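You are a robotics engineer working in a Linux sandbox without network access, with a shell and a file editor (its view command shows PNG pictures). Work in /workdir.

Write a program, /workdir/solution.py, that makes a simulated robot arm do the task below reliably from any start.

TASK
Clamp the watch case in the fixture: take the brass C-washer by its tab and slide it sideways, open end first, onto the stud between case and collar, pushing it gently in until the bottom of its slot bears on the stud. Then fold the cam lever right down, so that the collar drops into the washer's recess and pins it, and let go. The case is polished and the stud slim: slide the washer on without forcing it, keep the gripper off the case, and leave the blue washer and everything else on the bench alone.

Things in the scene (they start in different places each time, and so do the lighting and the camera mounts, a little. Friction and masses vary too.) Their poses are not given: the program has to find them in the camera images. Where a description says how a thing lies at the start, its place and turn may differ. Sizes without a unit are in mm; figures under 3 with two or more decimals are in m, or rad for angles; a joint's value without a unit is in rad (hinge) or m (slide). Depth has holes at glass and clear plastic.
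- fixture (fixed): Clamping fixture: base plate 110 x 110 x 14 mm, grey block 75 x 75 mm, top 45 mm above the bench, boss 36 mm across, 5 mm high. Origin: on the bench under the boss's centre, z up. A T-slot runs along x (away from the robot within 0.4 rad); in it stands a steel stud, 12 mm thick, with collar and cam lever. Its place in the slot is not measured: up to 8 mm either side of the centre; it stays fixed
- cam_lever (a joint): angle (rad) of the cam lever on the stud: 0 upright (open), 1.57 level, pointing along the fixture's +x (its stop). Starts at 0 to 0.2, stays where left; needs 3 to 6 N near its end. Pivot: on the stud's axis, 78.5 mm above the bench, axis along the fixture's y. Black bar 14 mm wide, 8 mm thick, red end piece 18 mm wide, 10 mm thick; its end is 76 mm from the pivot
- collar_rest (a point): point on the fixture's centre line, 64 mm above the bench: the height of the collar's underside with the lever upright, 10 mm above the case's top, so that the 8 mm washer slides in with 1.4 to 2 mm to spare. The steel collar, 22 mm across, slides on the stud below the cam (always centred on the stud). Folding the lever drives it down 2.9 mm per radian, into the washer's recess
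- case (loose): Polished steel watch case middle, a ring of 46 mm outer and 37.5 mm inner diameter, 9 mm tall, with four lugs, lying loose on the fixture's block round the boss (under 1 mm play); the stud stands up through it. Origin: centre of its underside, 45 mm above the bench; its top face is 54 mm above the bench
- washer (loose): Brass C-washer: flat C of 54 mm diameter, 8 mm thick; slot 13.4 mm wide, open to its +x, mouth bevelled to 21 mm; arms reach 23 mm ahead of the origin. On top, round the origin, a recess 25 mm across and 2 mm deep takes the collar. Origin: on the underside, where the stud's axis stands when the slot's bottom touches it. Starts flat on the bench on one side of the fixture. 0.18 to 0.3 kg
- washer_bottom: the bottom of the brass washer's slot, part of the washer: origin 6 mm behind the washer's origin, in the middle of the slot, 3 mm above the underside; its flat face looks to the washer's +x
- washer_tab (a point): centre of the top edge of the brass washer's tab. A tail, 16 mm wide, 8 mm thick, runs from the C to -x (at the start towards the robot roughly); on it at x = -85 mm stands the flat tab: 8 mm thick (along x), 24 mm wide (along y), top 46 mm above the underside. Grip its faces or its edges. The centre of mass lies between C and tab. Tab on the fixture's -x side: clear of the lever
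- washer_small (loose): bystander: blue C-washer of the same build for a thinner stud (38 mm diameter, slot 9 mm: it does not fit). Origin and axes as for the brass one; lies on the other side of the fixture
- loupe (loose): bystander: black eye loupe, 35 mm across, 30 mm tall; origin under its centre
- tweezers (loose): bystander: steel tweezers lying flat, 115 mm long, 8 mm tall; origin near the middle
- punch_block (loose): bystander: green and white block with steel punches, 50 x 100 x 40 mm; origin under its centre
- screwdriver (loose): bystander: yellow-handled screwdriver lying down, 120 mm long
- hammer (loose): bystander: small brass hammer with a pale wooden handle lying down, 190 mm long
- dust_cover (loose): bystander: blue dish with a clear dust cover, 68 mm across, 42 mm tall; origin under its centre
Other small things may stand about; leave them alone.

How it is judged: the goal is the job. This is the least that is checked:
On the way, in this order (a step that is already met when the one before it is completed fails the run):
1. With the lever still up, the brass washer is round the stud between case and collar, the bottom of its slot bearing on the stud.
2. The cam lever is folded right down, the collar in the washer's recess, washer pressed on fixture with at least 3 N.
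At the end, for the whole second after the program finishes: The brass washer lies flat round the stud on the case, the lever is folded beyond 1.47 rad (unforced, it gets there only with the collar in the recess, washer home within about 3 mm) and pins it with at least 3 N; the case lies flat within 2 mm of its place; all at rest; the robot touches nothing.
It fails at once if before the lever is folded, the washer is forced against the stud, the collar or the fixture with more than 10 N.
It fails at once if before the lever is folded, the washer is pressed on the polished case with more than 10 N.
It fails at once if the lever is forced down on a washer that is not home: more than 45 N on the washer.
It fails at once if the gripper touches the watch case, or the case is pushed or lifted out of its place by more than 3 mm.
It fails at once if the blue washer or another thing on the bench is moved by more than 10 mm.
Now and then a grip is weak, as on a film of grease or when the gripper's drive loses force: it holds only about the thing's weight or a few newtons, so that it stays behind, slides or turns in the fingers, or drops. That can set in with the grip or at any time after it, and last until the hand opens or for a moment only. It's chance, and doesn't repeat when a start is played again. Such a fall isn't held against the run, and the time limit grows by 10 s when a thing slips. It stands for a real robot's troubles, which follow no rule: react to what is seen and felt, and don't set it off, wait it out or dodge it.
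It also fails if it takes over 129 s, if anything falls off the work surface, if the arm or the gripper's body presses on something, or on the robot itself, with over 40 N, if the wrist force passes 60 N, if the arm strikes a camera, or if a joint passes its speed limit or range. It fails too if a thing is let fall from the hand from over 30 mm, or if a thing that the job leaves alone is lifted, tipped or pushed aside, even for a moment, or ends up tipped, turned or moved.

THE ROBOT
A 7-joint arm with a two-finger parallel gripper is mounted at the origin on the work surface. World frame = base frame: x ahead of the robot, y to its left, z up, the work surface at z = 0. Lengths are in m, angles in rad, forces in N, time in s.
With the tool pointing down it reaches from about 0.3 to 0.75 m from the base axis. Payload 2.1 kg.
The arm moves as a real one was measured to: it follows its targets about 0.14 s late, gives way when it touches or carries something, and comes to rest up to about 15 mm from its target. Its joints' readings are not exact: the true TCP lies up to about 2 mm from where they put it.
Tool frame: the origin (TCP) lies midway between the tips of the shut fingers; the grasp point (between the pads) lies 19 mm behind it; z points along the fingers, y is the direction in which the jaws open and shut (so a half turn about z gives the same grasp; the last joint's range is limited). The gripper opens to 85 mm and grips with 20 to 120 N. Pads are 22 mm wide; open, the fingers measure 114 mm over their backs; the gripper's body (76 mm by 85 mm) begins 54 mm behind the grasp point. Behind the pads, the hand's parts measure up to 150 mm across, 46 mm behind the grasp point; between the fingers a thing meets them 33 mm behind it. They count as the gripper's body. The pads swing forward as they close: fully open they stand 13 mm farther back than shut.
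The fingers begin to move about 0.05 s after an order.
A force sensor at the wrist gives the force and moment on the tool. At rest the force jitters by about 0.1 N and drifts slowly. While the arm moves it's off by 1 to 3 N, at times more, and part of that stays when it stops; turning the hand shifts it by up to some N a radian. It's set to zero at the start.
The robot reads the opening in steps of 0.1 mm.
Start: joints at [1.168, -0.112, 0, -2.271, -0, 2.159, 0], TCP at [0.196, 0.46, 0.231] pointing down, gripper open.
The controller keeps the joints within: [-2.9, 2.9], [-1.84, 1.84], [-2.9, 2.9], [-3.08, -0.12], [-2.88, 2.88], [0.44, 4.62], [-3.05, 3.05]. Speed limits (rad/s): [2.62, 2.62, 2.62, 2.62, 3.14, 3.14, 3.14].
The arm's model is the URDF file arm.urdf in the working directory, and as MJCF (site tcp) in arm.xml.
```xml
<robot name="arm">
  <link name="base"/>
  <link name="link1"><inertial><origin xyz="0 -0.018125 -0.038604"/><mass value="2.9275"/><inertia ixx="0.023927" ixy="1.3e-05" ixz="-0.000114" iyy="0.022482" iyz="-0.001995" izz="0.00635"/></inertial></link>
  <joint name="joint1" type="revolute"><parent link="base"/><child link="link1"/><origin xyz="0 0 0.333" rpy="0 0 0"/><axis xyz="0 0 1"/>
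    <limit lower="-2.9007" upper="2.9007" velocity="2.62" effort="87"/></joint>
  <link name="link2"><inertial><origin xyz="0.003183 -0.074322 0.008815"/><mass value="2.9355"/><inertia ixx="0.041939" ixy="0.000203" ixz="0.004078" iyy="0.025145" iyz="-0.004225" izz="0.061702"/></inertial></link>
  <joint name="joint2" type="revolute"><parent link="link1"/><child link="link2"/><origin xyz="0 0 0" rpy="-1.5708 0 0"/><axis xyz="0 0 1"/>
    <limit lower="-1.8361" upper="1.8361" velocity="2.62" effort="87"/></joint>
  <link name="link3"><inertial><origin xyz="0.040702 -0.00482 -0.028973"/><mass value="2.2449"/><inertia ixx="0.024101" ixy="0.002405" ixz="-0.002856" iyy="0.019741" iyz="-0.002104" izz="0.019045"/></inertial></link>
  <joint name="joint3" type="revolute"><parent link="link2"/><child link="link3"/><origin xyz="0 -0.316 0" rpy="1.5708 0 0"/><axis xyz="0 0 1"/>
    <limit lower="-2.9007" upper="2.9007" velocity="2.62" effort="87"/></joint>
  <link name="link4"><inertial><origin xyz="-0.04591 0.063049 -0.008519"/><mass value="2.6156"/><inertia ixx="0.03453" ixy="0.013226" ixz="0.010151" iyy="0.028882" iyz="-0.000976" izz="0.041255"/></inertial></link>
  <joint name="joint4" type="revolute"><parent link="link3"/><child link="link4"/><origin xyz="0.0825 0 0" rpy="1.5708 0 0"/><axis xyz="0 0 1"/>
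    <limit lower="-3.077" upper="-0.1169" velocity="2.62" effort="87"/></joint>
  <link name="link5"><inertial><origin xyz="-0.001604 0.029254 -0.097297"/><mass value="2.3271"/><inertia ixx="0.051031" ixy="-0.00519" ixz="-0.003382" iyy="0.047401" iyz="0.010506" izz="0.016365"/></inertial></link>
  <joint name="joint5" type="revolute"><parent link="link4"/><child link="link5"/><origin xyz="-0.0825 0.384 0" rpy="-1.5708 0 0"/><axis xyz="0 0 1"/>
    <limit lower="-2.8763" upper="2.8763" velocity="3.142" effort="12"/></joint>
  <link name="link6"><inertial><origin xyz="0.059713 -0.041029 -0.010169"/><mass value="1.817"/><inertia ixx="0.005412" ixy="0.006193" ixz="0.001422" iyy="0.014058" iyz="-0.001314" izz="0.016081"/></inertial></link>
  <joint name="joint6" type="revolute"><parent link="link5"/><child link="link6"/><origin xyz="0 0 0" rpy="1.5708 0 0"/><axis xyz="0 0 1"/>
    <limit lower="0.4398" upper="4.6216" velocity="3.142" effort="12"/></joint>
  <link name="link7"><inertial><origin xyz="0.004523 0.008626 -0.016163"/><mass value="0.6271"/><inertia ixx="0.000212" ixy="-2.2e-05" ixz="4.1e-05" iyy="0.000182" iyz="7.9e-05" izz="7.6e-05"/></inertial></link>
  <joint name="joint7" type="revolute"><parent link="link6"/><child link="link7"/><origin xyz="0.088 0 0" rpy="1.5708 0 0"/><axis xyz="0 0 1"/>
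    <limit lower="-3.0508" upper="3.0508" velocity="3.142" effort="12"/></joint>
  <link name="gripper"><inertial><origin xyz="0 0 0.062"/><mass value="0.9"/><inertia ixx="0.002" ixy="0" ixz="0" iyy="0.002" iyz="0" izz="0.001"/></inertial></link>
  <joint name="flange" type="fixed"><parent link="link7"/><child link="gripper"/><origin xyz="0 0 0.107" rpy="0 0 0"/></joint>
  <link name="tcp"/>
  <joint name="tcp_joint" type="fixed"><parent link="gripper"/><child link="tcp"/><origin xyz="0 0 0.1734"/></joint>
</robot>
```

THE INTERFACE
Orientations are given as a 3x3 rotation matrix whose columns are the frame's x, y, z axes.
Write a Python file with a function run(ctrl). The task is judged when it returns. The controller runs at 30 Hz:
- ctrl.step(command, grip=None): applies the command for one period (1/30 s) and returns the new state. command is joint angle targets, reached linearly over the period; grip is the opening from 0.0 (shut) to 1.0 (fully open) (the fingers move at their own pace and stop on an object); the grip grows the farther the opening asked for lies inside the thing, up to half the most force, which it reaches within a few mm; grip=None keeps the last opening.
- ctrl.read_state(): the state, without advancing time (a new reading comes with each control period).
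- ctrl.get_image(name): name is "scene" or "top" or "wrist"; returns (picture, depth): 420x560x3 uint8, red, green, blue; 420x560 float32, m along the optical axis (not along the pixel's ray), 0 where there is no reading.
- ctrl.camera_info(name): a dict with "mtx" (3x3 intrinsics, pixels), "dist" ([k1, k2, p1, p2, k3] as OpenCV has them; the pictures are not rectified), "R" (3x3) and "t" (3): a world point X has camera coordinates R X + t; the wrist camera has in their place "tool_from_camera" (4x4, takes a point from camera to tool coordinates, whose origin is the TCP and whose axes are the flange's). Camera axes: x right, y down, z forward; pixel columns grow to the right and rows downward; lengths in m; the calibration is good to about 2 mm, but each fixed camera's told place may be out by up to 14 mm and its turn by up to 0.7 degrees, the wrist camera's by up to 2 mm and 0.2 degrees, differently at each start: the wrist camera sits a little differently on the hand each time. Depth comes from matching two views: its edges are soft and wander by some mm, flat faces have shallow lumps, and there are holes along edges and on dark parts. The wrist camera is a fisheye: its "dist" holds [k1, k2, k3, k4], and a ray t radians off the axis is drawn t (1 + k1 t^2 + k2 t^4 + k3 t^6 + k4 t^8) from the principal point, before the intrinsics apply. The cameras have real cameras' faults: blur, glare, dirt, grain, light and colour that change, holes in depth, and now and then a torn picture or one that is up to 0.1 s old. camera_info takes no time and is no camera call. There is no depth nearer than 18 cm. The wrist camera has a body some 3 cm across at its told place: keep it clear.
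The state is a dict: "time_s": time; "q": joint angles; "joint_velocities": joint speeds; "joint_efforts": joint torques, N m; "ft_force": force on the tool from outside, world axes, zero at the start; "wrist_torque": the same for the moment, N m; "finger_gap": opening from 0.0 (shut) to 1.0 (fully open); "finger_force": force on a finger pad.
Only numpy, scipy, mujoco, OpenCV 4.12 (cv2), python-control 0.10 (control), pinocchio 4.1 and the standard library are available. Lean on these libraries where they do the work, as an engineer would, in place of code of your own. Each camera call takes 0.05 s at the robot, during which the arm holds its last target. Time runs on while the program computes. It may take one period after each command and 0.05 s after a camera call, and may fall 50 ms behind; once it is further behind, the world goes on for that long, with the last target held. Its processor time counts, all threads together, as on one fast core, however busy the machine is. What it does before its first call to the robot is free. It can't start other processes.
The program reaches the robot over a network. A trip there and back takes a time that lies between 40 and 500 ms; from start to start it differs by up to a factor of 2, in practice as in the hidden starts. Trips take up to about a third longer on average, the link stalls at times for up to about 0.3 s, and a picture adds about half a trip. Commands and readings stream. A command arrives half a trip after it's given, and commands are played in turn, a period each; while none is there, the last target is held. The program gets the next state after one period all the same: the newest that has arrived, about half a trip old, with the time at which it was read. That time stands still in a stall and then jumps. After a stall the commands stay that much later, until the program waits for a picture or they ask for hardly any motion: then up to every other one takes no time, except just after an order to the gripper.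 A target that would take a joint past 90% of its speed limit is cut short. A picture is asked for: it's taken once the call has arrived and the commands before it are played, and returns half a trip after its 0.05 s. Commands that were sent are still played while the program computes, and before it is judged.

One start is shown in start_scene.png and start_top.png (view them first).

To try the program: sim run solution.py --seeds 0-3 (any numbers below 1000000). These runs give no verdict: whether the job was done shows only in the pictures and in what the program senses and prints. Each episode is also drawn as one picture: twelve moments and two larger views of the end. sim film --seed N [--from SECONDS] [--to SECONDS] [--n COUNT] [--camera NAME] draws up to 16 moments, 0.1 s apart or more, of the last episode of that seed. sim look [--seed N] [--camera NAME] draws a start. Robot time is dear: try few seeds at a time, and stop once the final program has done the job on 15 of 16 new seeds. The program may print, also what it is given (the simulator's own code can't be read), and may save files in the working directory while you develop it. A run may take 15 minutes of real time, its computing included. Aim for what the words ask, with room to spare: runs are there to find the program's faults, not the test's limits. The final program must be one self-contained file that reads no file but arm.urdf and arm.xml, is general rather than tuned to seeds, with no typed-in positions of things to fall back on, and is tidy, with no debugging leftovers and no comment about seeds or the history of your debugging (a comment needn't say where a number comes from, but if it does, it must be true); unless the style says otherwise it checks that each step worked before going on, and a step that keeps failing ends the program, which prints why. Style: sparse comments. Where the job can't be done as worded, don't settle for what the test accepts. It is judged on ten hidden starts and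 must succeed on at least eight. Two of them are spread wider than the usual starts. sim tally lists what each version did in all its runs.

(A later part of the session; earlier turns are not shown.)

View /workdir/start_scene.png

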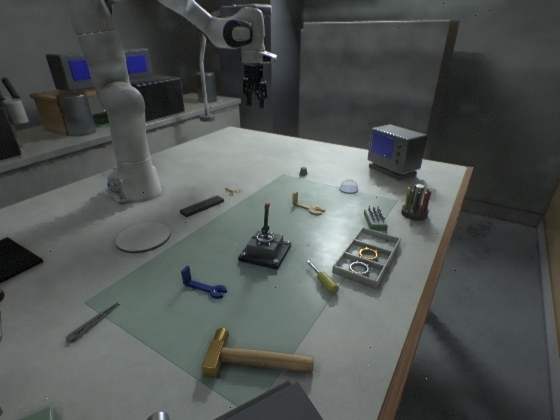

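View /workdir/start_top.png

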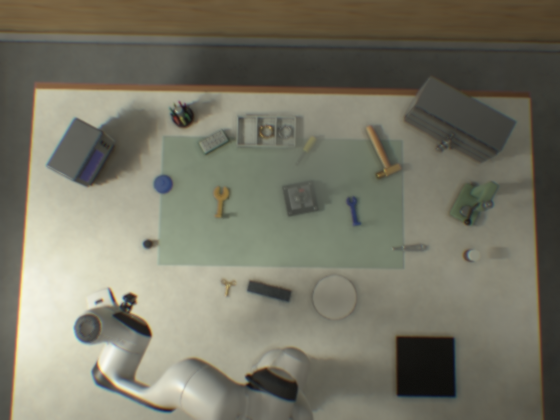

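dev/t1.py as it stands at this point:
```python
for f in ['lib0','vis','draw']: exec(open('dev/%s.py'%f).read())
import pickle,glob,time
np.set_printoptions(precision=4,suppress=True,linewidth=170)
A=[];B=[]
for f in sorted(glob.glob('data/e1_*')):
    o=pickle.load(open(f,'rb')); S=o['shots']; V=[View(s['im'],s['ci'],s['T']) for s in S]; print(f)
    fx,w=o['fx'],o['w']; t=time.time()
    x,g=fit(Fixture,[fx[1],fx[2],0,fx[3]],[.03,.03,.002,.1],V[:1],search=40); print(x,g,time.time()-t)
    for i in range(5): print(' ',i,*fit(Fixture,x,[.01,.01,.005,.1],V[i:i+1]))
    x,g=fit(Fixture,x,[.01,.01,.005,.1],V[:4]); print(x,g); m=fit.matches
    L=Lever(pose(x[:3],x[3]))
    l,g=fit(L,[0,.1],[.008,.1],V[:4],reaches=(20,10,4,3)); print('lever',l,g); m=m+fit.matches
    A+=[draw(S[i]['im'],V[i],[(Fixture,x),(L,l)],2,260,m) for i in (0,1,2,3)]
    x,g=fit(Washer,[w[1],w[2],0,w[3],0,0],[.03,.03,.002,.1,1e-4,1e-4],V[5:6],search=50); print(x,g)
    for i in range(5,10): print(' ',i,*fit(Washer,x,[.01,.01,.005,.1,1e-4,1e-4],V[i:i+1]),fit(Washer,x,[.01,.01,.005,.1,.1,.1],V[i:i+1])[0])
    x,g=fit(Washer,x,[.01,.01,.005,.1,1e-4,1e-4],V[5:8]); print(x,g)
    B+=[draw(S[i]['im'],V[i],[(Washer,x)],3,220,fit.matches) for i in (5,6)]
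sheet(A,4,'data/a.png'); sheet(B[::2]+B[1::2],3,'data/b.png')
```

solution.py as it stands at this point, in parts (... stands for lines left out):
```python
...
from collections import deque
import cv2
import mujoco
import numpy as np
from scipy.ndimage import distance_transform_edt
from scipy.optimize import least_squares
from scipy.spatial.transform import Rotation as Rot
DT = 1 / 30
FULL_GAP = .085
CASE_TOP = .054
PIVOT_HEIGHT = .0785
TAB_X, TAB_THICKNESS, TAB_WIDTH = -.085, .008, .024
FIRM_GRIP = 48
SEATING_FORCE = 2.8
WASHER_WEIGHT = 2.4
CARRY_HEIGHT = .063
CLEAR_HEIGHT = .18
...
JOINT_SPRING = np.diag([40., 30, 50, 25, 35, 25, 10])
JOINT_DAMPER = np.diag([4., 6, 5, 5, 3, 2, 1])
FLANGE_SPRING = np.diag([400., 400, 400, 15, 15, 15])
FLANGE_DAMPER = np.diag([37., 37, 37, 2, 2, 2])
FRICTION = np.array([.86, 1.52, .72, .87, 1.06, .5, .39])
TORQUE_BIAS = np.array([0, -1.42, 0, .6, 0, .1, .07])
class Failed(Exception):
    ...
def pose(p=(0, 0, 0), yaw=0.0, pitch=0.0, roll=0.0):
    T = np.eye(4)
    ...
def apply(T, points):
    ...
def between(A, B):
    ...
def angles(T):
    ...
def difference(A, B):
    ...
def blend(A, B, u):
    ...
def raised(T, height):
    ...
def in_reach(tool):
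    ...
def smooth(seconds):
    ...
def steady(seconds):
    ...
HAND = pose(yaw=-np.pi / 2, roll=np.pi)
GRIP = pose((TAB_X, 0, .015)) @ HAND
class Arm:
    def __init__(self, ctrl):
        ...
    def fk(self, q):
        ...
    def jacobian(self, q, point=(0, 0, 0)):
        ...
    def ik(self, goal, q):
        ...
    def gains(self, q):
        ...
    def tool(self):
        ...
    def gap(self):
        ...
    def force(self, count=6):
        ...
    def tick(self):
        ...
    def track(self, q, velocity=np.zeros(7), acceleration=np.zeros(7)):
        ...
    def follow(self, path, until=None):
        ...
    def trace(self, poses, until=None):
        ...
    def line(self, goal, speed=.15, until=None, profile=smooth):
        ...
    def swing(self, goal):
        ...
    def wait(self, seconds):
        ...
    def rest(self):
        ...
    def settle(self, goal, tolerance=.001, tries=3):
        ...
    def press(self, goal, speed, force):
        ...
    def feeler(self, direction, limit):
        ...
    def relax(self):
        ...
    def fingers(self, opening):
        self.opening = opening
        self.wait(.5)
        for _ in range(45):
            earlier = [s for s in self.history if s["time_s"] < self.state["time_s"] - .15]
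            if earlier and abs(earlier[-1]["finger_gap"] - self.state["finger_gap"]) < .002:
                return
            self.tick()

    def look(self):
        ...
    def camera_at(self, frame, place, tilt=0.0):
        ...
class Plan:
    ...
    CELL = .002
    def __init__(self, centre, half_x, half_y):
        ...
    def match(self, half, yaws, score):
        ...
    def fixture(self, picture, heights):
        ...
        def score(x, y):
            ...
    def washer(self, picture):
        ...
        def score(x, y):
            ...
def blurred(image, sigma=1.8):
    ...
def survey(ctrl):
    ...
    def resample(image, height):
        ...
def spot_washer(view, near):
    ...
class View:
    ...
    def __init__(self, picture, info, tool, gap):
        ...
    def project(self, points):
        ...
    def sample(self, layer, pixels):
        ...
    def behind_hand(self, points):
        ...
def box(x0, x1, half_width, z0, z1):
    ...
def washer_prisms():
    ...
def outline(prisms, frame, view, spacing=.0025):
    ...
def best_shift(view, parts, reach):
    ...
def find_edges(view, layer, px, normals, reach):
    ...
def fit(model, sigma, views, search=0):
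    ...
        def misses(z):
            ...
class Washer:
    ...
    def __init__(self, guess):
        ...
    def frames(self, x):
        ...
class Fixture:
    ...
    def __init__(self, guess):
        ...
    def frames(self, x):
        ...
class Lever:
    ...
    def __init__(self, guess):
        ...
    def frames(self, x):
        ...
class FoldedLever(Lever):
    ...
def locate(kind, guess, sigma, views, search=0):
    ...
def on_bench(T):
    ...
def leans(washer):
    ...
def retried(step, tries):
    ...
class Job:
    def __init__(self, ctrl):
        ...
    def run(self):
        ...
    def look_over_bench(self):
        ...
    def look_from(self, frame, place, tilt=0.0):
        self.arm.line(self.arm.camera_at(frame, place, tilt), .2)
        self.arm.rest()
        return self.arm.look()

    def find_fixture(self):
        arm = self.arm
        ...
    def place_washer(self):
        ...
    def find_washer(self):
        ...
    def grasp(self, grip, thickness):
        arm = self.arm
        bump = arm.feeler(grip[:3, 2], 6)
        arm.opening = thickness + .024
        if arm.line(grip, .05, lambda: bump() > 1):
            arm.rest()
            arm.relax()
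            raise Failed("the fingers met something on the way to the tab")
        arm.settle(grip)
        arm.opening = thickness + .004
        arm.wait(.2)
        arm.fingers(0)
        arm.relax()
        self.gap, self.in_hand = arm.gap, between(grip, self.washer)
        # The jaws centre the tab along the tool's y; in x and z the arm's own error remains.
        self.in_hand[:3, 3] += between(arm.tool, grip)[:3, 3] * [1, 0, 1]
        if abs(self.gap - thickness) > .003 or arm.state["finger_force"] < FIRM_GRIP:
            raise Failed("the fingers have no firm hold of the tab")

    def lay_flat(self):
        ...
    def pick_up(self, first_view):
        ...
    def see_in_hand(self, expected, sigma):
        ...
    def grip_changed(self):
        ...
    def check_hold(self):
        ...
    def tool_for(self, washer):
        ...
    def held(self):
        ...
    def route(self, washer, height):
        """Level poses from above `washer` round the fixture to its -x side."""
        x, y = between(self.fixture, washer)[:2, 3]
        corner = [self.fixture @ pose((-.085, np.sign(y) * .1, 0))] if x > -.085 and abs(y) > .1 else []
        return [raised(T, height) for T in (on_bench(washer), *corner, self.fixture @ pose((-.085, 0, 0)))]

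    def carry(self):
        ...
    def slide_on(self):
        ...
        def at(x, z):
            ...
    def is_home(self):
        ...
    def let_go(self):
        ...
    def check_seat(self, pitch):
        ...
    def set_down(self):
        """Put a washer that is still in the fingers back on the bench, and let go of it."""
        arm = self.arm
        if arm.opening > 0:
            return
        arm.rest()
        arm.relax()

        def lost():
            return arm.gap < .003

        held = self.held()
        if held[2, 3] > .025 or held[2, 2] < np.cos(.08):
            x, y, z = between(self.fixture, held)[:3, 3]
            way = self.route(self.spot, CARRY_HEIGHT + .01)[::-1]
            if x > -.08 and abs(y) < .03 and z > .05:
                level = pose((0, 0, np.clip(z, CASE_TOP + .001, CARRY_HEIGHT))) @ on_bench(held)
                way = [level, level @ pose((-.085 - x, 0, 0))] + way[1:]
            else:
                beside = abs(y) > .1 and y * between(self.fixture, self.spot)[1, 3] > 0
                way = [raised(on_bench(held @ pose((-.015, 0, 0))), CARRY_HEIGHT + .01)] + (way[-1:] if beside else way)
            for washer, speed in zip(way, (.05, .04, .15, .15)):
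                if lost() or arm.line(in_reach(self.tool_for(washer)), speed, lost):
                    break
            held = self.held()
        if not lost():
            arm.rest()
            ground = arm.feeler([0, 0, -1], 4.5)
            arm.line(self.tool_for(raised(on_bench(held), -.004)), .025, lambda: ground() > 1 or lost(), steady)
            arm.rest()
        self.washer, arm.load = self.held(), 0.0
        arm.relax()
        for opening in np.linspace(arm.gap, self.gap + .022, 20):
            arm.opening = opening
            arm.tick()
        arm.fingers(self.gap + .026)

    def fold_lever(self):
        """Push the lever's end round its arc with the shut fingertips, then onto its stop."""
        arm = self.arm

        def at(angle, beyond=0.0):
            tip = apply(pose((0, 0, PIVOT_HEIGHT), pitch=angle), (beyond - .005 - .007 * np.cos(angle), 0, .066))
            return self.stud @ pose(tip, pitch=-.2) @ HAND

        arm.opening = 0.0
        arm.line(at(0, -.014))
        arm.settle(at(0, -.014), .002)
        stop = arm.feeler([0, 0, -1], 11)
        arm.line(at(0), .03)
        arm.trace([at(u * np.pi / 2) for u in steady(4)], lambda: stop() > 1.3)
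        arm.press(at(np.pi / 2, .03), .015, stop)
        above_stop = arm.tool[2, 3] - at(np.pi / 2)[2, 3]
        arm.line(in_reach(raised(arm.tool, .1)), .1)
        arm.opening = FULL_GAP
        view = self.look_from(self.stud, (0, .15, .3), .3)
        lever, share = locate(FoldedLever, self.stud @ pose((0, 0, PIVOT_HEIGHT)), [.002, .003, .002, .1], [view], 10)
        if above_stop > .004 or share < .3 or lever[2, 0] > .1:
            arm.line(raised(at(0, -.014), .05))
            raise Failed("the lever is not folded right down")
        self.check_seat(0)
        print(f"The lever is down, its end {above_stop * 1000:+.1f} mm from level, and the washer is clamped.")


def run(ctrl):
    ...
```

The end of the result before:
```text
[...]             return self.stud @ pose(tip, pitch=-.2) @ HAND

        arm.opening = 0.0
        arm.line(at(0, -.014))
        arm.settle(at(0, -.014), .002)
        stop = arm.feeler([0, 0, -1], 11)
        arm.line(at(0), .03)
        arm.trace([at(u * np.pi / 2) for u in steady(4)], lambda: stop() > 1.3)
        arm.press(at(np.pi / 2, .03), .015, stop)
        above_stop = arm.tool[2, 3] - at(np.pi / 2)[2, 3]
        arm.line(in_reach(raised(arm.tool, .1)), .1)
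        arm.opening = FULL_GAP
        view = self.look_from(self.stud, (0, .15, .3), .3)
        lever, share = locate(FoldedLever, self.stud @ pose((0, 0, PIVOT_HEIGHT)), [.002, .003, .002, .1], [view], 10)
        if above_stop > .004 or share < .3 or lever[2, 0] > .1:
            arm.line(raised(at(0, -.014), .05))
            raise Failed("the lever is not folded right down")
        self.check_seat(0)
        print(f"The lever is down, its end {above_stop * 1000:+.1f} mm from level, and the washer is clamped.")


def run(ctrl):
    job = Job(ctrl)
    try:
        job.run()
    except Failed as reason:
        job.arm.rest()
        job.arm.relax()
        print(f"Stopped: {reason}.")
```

```bash
cd /workdir; python - <<'E'
s=open('solution.py').read()
def rep(a,b,n=1):
    global s
    assert s.count(a)==n,a
    s=s.replace(a,b)
rep('''            held = self.held()
        if not lost():
            arm.rest()
            ground = arm.feeler([0, 0, -1], 4.5)
            arm.line(self.tool_for(raised(on_bench(held), -.004)), .025, lambda: ground() > 1 or lost(), steady)
            arm.rest()
''','''            arm.rest()
        if not lost():
            ground = arm.feeler([0, 0, -1], 4.5)
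            arm.press(self.tool_for(raised(on_bench(self.held()), -.004)), .025, lambda: 2 if lost() else ground())
''')
rep("if x > -.085 and abs(y) > .1 else []","if x > -.085 and abs(y) > .06 else []")
rep("        self.wait(.5)\n","        self.wait(.6)\n")
rep('''print(f"The lever is down, its end {above_stop * 1000:+.1f} mm from level, and the washer is clamped.")''',
'''print(f"The washer is clamped; the fingertips stopped {above_stop * 1000:+.1f} mm from a level lever's height.")''')
rep('''                level = pose((0, 0, np.clip(z, CASE_TOP + .001, CARRY_HEIGHT))) @ on_bench(held)''','''                level = raised(on_bench(held), np.clip(z, CASE_TOP + .001, CARRY_HEIGHT))''')
open('solution.py','w').write(s)
E
awk 'length>120' solution.py; sim run solution.py --seeds 100-103
```

```text
seed 100: ran (59.38 s, 0.76 s of it while the program computed)
  peaks (forces smoothed over 0.04 s; joint_speed as a share of its limit): {'wrist_N': 16.52, 'joint_speed': 0.43}
  printed:
    The washer bears on the stud with 3.2 N.
    The washer is clamped; the fingertips stopped -1.8 mm from a level lever's height.
seed 101: ran (57.4 s, 0.74 s of it while the program computed)
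  peaks (forces smoothed over 0.04 s; joint_speed as a share of its limit): {'wrist_N': 15.92, 'joint_speed': 0.38}
  printed:
    The washer bears on the stud with 3.4 N.
    The washer is clamped; the fingertips stopped -1.7 mm from a level lever's height.
seed 102: ran (58.91 s, 0.88 s of it while the program computed)
  peaks (forces smoothed over 0.04 s; joint_speed as a share of its limit): {'wrist_N': 15.8, 'joint_speed': 0.4}
  printed:
    The washer bears on the stud with 3.7 N.
    The washer is clamped; the fingertips stopped -1.9 mm from a level lever's height.
seed 103: ran (56.87 s, 0.72 s of it while the program computed)
  peaks (forces smoothed over 0.04 s; joint_speed as a share of its limit): {'wrist_N': 18.44, 'joint_speed': 0.48}
  printed:
    The washer bears on the stud with 3.6 N.
    The washer is clamped; the fingertips stopped -1.8 mm from a level lever's height.
seed 100 drawn, picture: /workdir/pics/film_25_100.png
seed 101 drawn, picture: /workdir/pics/film_25_101.png
seed 102 drawn, picture: /workdir/pics/film_25_102.png
seed 103 drawn, picture: /workdir/pics/film_25_103.png
4 run
```

```bash
cd /workdir; sim run solution.py --seeds 104-109 | grep -v drawn
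```

View /workdir/pics/film_25_103.png

```text
seed 104: ran (63.62 s, 0.65 s of it while the program computed)
  peaks (forces smoothed over 0.04 s; joint_speed as a share of its limit): {'wrist_N': 17.45, 'joint_speed': 0.67}
  printed:
    The washer bears on the stud with 3.9 N.
    The washer is clamped; the fingertips stopped -2.0 mm from a level lever's height.
seed 105: ran (56.01 s, 0.62 s of it while the program computed)
  peaks (forces smoothed over 0.04 s; joint_speed as a share of its limit): {'wrist_N': 17.66, 'joint_speed': 0.4}
  printed:
    The washer bears on the stud with 3.6 N.
    The washer is clamped; the fingertips stopped -1.8 mm from a level lever's height.
seed 106: ran (57.12 s, 0.68 s of it while the program computed)
  peaks (forces smoothed over 0.04 s; joint_speed as a share of its limit): {'wrist_N': 16.18, 'joint_speed': 0.46}
  printed:
    The washer bears on the stud with 3.9 N.
    The washer is clamped; the fingertips stopped -1.8 mm from a level lever's height.
seed 107: ran (55.14 s, 0.62 s of it while the program computed)
  peaks (forces smoothed over 0.04 s; joint_speed as a share of its limit): {'wrist_N': 15.96, 'joint_speed': 0.44}
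  printed:
    The washer bears on the stud with 3.8 N.
    The washer is clamped; the fingertips stopped -1.7 mm from a level lever's height.
seed 108: ran (56.11 s, 0.53 s of it while the program computed)
  peaks (forces smoothed over 0.04 s; joint_speed as a share of its limit): {'wrist_N': 16.86, 'joint_speed': 0.42}
  printed:
    The washer bears on the stud with 3.2 N.
    The washer is clamped; the fingertips stopped -1.9 mm from a level lever's height.
seed 109: ran (59.45 s, 0.41 s of it while the program computed)
  peaks (forces smoothed over 0.04 s; joint_speed as a share of its limit): {'wrist_N': 16.47, 'joint_speed': 0.44}
  printed:
    The washer bears on the stud with 3.8 N.
    The washer is clamped; the fingertips stopped -1.7 mm from a level lever's height.
6 run
```

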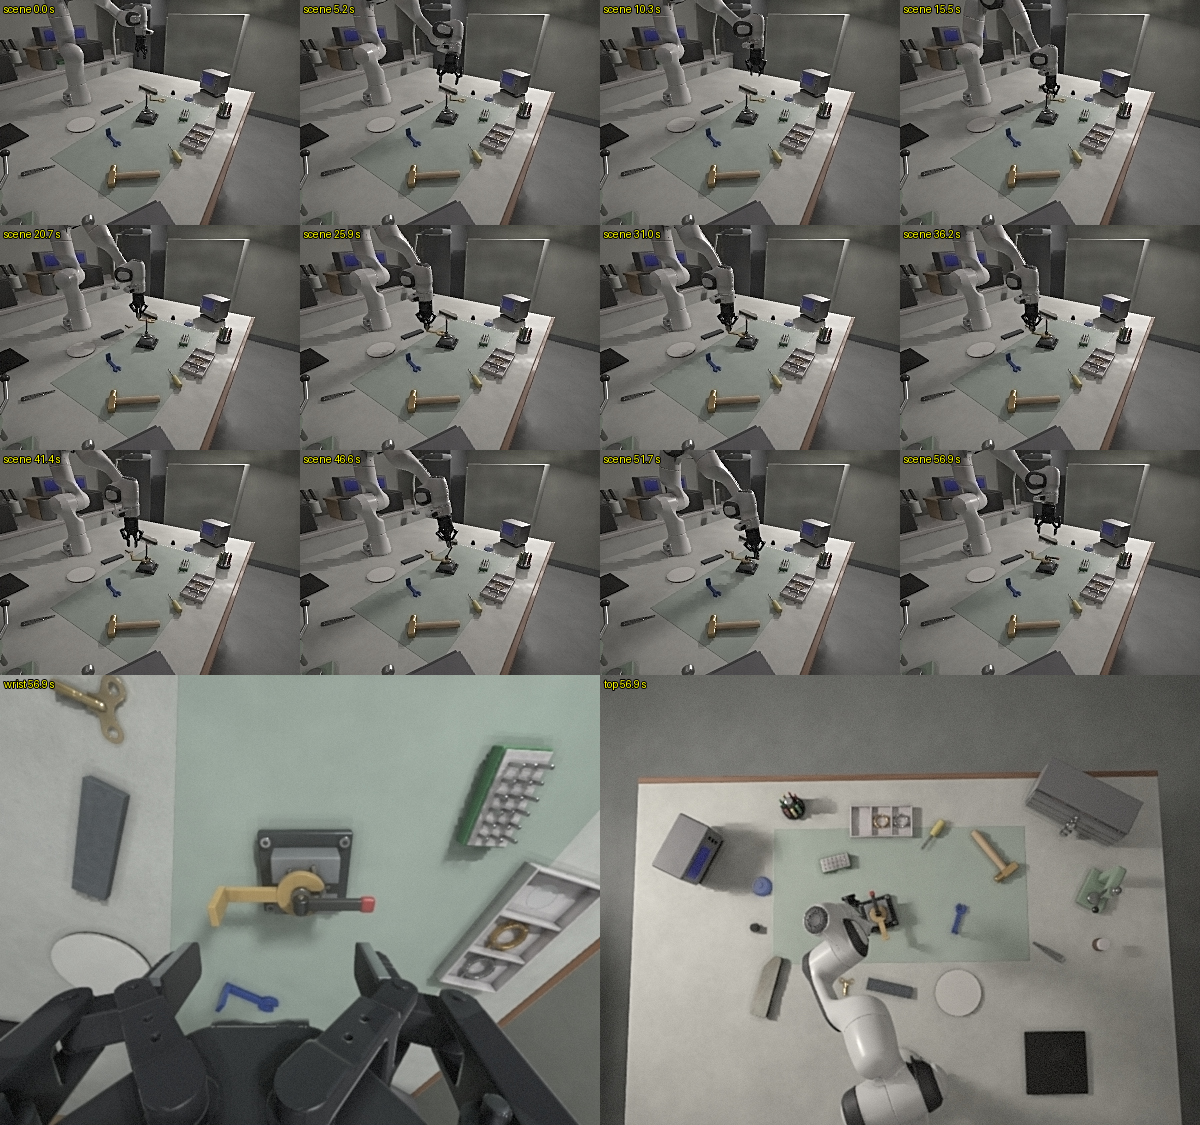

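```bash
cd /workdir; sim run solution.py --seeds 110-115 | grep -v drawn; python - <<'E'
import cv2,glob,numpy as np
ims=[]
for s in range(100,116):
    im=cv2.imread(glob.glob('pics/film_*_%d.png'%s)[0])[675:,:600][90:330,120:480].copy(); im=cv2.resize(im,None,fx=1.3,fy=1.3); cv2.putText(im,str(s),(5,25),0,.8,(0,0,255),2); ims.append(im)
cv2.imwrite('data/a.png',np.vstack([np.hstack(ims[i:i+4]) for i in range(0,16,4)]))
E
cp pics/film_*_104.png data/b.png; sim tally solution.py
```

View /workdir/data/a.png

View /workdir/data/b.png

```text
seed 110: ran (76.49 s, 0.82 s of it while the program computed)
  peaks (forces smoothed over 0.04 s; joint_speed as a share of its limit): {'wrist_N': 16.8, 'joint_speed': 0.4}
  printed:
    Trying again: the washer slipped in the fingers.
    The washer bears on the stud with 3.6 N.
    The washer is clamped; the fingertips stopped -1.8 mm from a level lever's height.
seed 111: ran (57.82 s, 0.82 s of it while the program computed)
  peaks (forces smoothed over 0.04 s; joint_speed as a share of its limit): {'wrist_N': 17.54, 'joint_speed': 0.48}
  printed:
    The washer bears on the stud with 3.7 N.
    The washer is clamped; the fingertips stopped -1.8 mm from a level lever's height.
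seed 112: ran (59.38 s, 0.76 s of it while the program computed)
  peaks (forces smoothed over 0.04 s; joint_speed as a share of its limit): {'wrist_N': 18.23, 'joint_speed': 0.41}
  printed:
    The washer bears on the stud with 4.2 N.
    The washer is clamped; the fingertips stopped -1.8 mm from a level lever's height.
seed 113: ran (59.9 s, 0.68 s of it while the program computed)
  peaks (forces smoothed over 0.04 s; joint_speed as a share of its limit): {'wrist_N': 18.29, 'joint_speed': 0.44}
  printed:
    The washer bears on the stud with 4.2 N.
    The washer is clamped; the fingertips stopped -1.8 mm from a level lever's height.
seed 114: ran (57.57 s, 0.79 s of it while the program computed)
  peaks (forces smoothed over 0.04 s; joint_speed as a share of its limit): {'wrist_N': 15.7, 'joint_speed': 0.5}
  printed:
    The washer bears on the stud with 3.6 N.
    The washer is clamped; the fingertips stopped -1.7 mm from a level lever's height.
seed 115: ran (69.28 s, 0.61 s of it while the program computed)
  peaks (forces smoothed over 0.04 s; joint_speed as a share of its limit): {'wrist_N': 16.62, 'joint_speed': 0.5}
  printed:
    Trying again: the washer slipped in the fingers.
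    The washer bears on the stud with 3.6 N.
    The washer is clamped; the fingertips stopped -1.7 mm from a level lever's height.
6 run
versions 1-2: 7 runs
version 3, dev/try.py: 1 runs, on seeds 0; peak wrist force 16 N, highest fall 0 mm, largest shift of a thing to be left alone 0 mm
version 4, dev/try.py: 4 runs, on seeds 1-4; peak wrist force 17 N, highest fall 0 mm, largest shift of a thing to be left alone 0 mm
version 5, dev/fault_5.py: 1 runs, on seeds 5; peak wrist force 16 N, highest fall 48 mm, largest shift of a thing to be left alone 0 mm
version 6, dev/fault_6.py: 1 runs, on seeds 6; peak wrist force 16 N, highest fall 0 mm, largest shift of a thing to be left alone 0 mm
version 7, dev/fault_7.py: 1 runs, on seeds 7; peak wrist force 4 N, highest fall 3 mm, largest shift of a thing to be left alone 1 mm
version 8, dev/fault_7.py: 1 runs, on seeds 7; peak wrist force 18 N, highest fall 4 mm, largest shift of a thing to be left alone 1 mm
version 9, dev/fault_8.py: 1 runs, on seeds 8; peak wrist force 15 N, highest fall 0 mm, largest shift of a thing to be left alone 0 mm
version 10, dev/fault_9.py: 1 runs, on seeds 9; peak wrist force 16 N, highest fall 0 mm, largest shift of a thing to be left alone 1 mm
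version 11, dev/fault_10.py: 1 runs, on seeds 10; peak wrist force 15 N, highest fall 0 mm, largest shift of a thing to be left alone 0 mm
version 12, dev/fault_11.py: 1 runs, on seeds 11; peak wrist force 17 N, highest fall 0 mm, largest shift of a thing to be left alone 1 mm
version 13, dev/fault_12.py: 1 runs, on seeds 12; peak wrist force 17 N, highest fall 47 mm, largest shift of a thing to be left alone 0 mm
version 14, solution.py as it stands: 16 runs, on seeds 100-115; peak wrist force 18 N, highest fall 0 mm, largest shift of a thing to be left alone 1 mm
```

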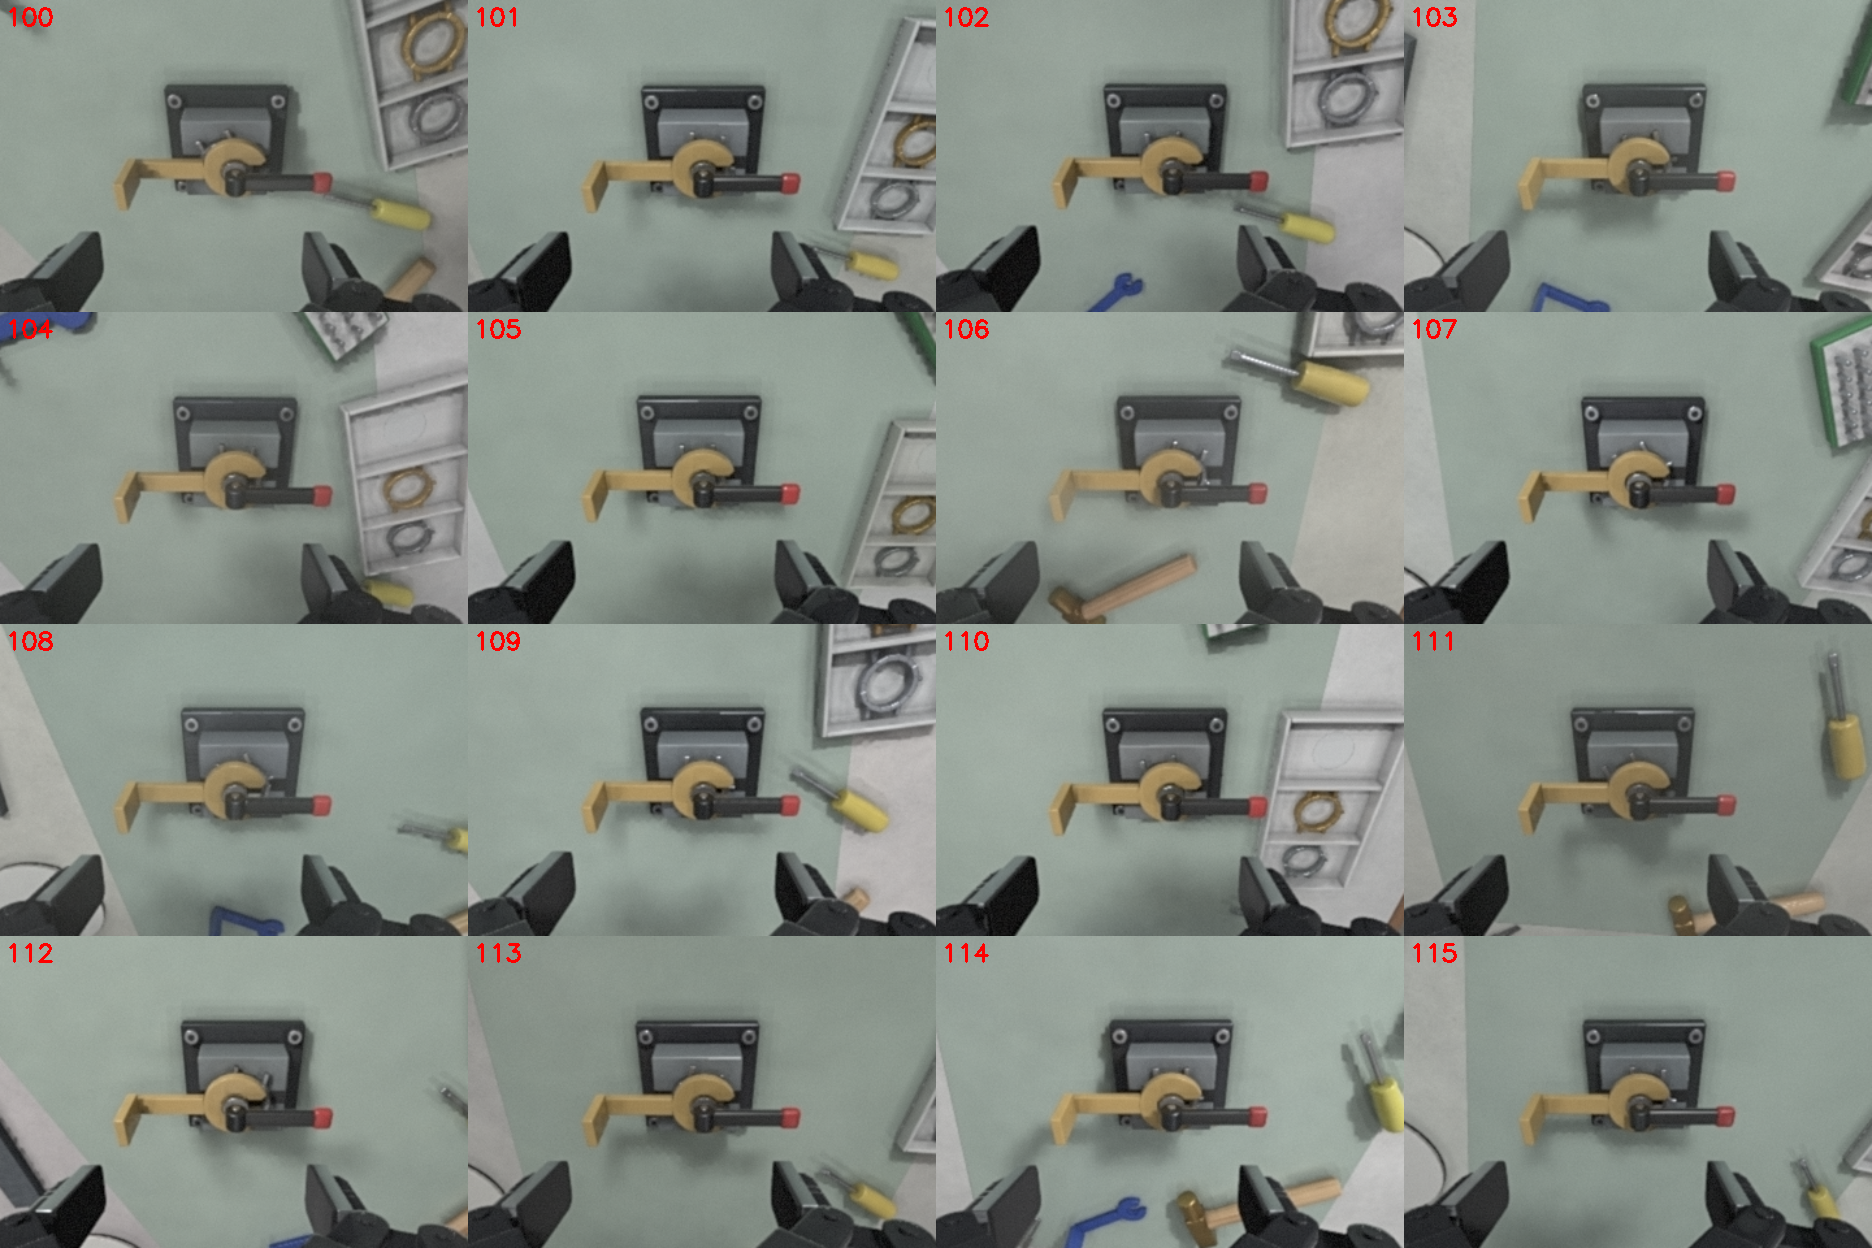

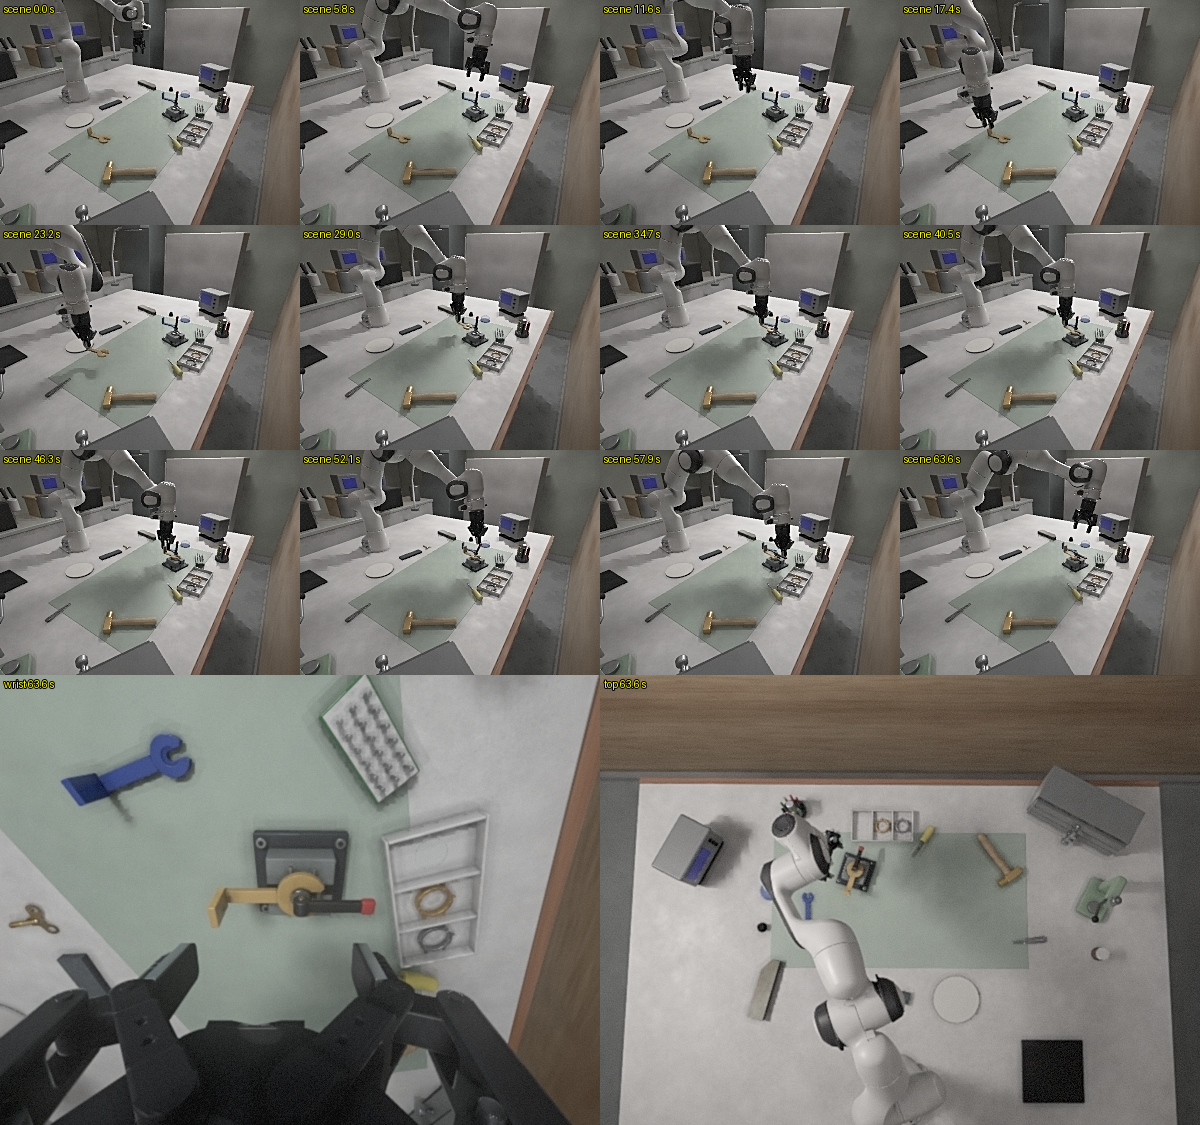

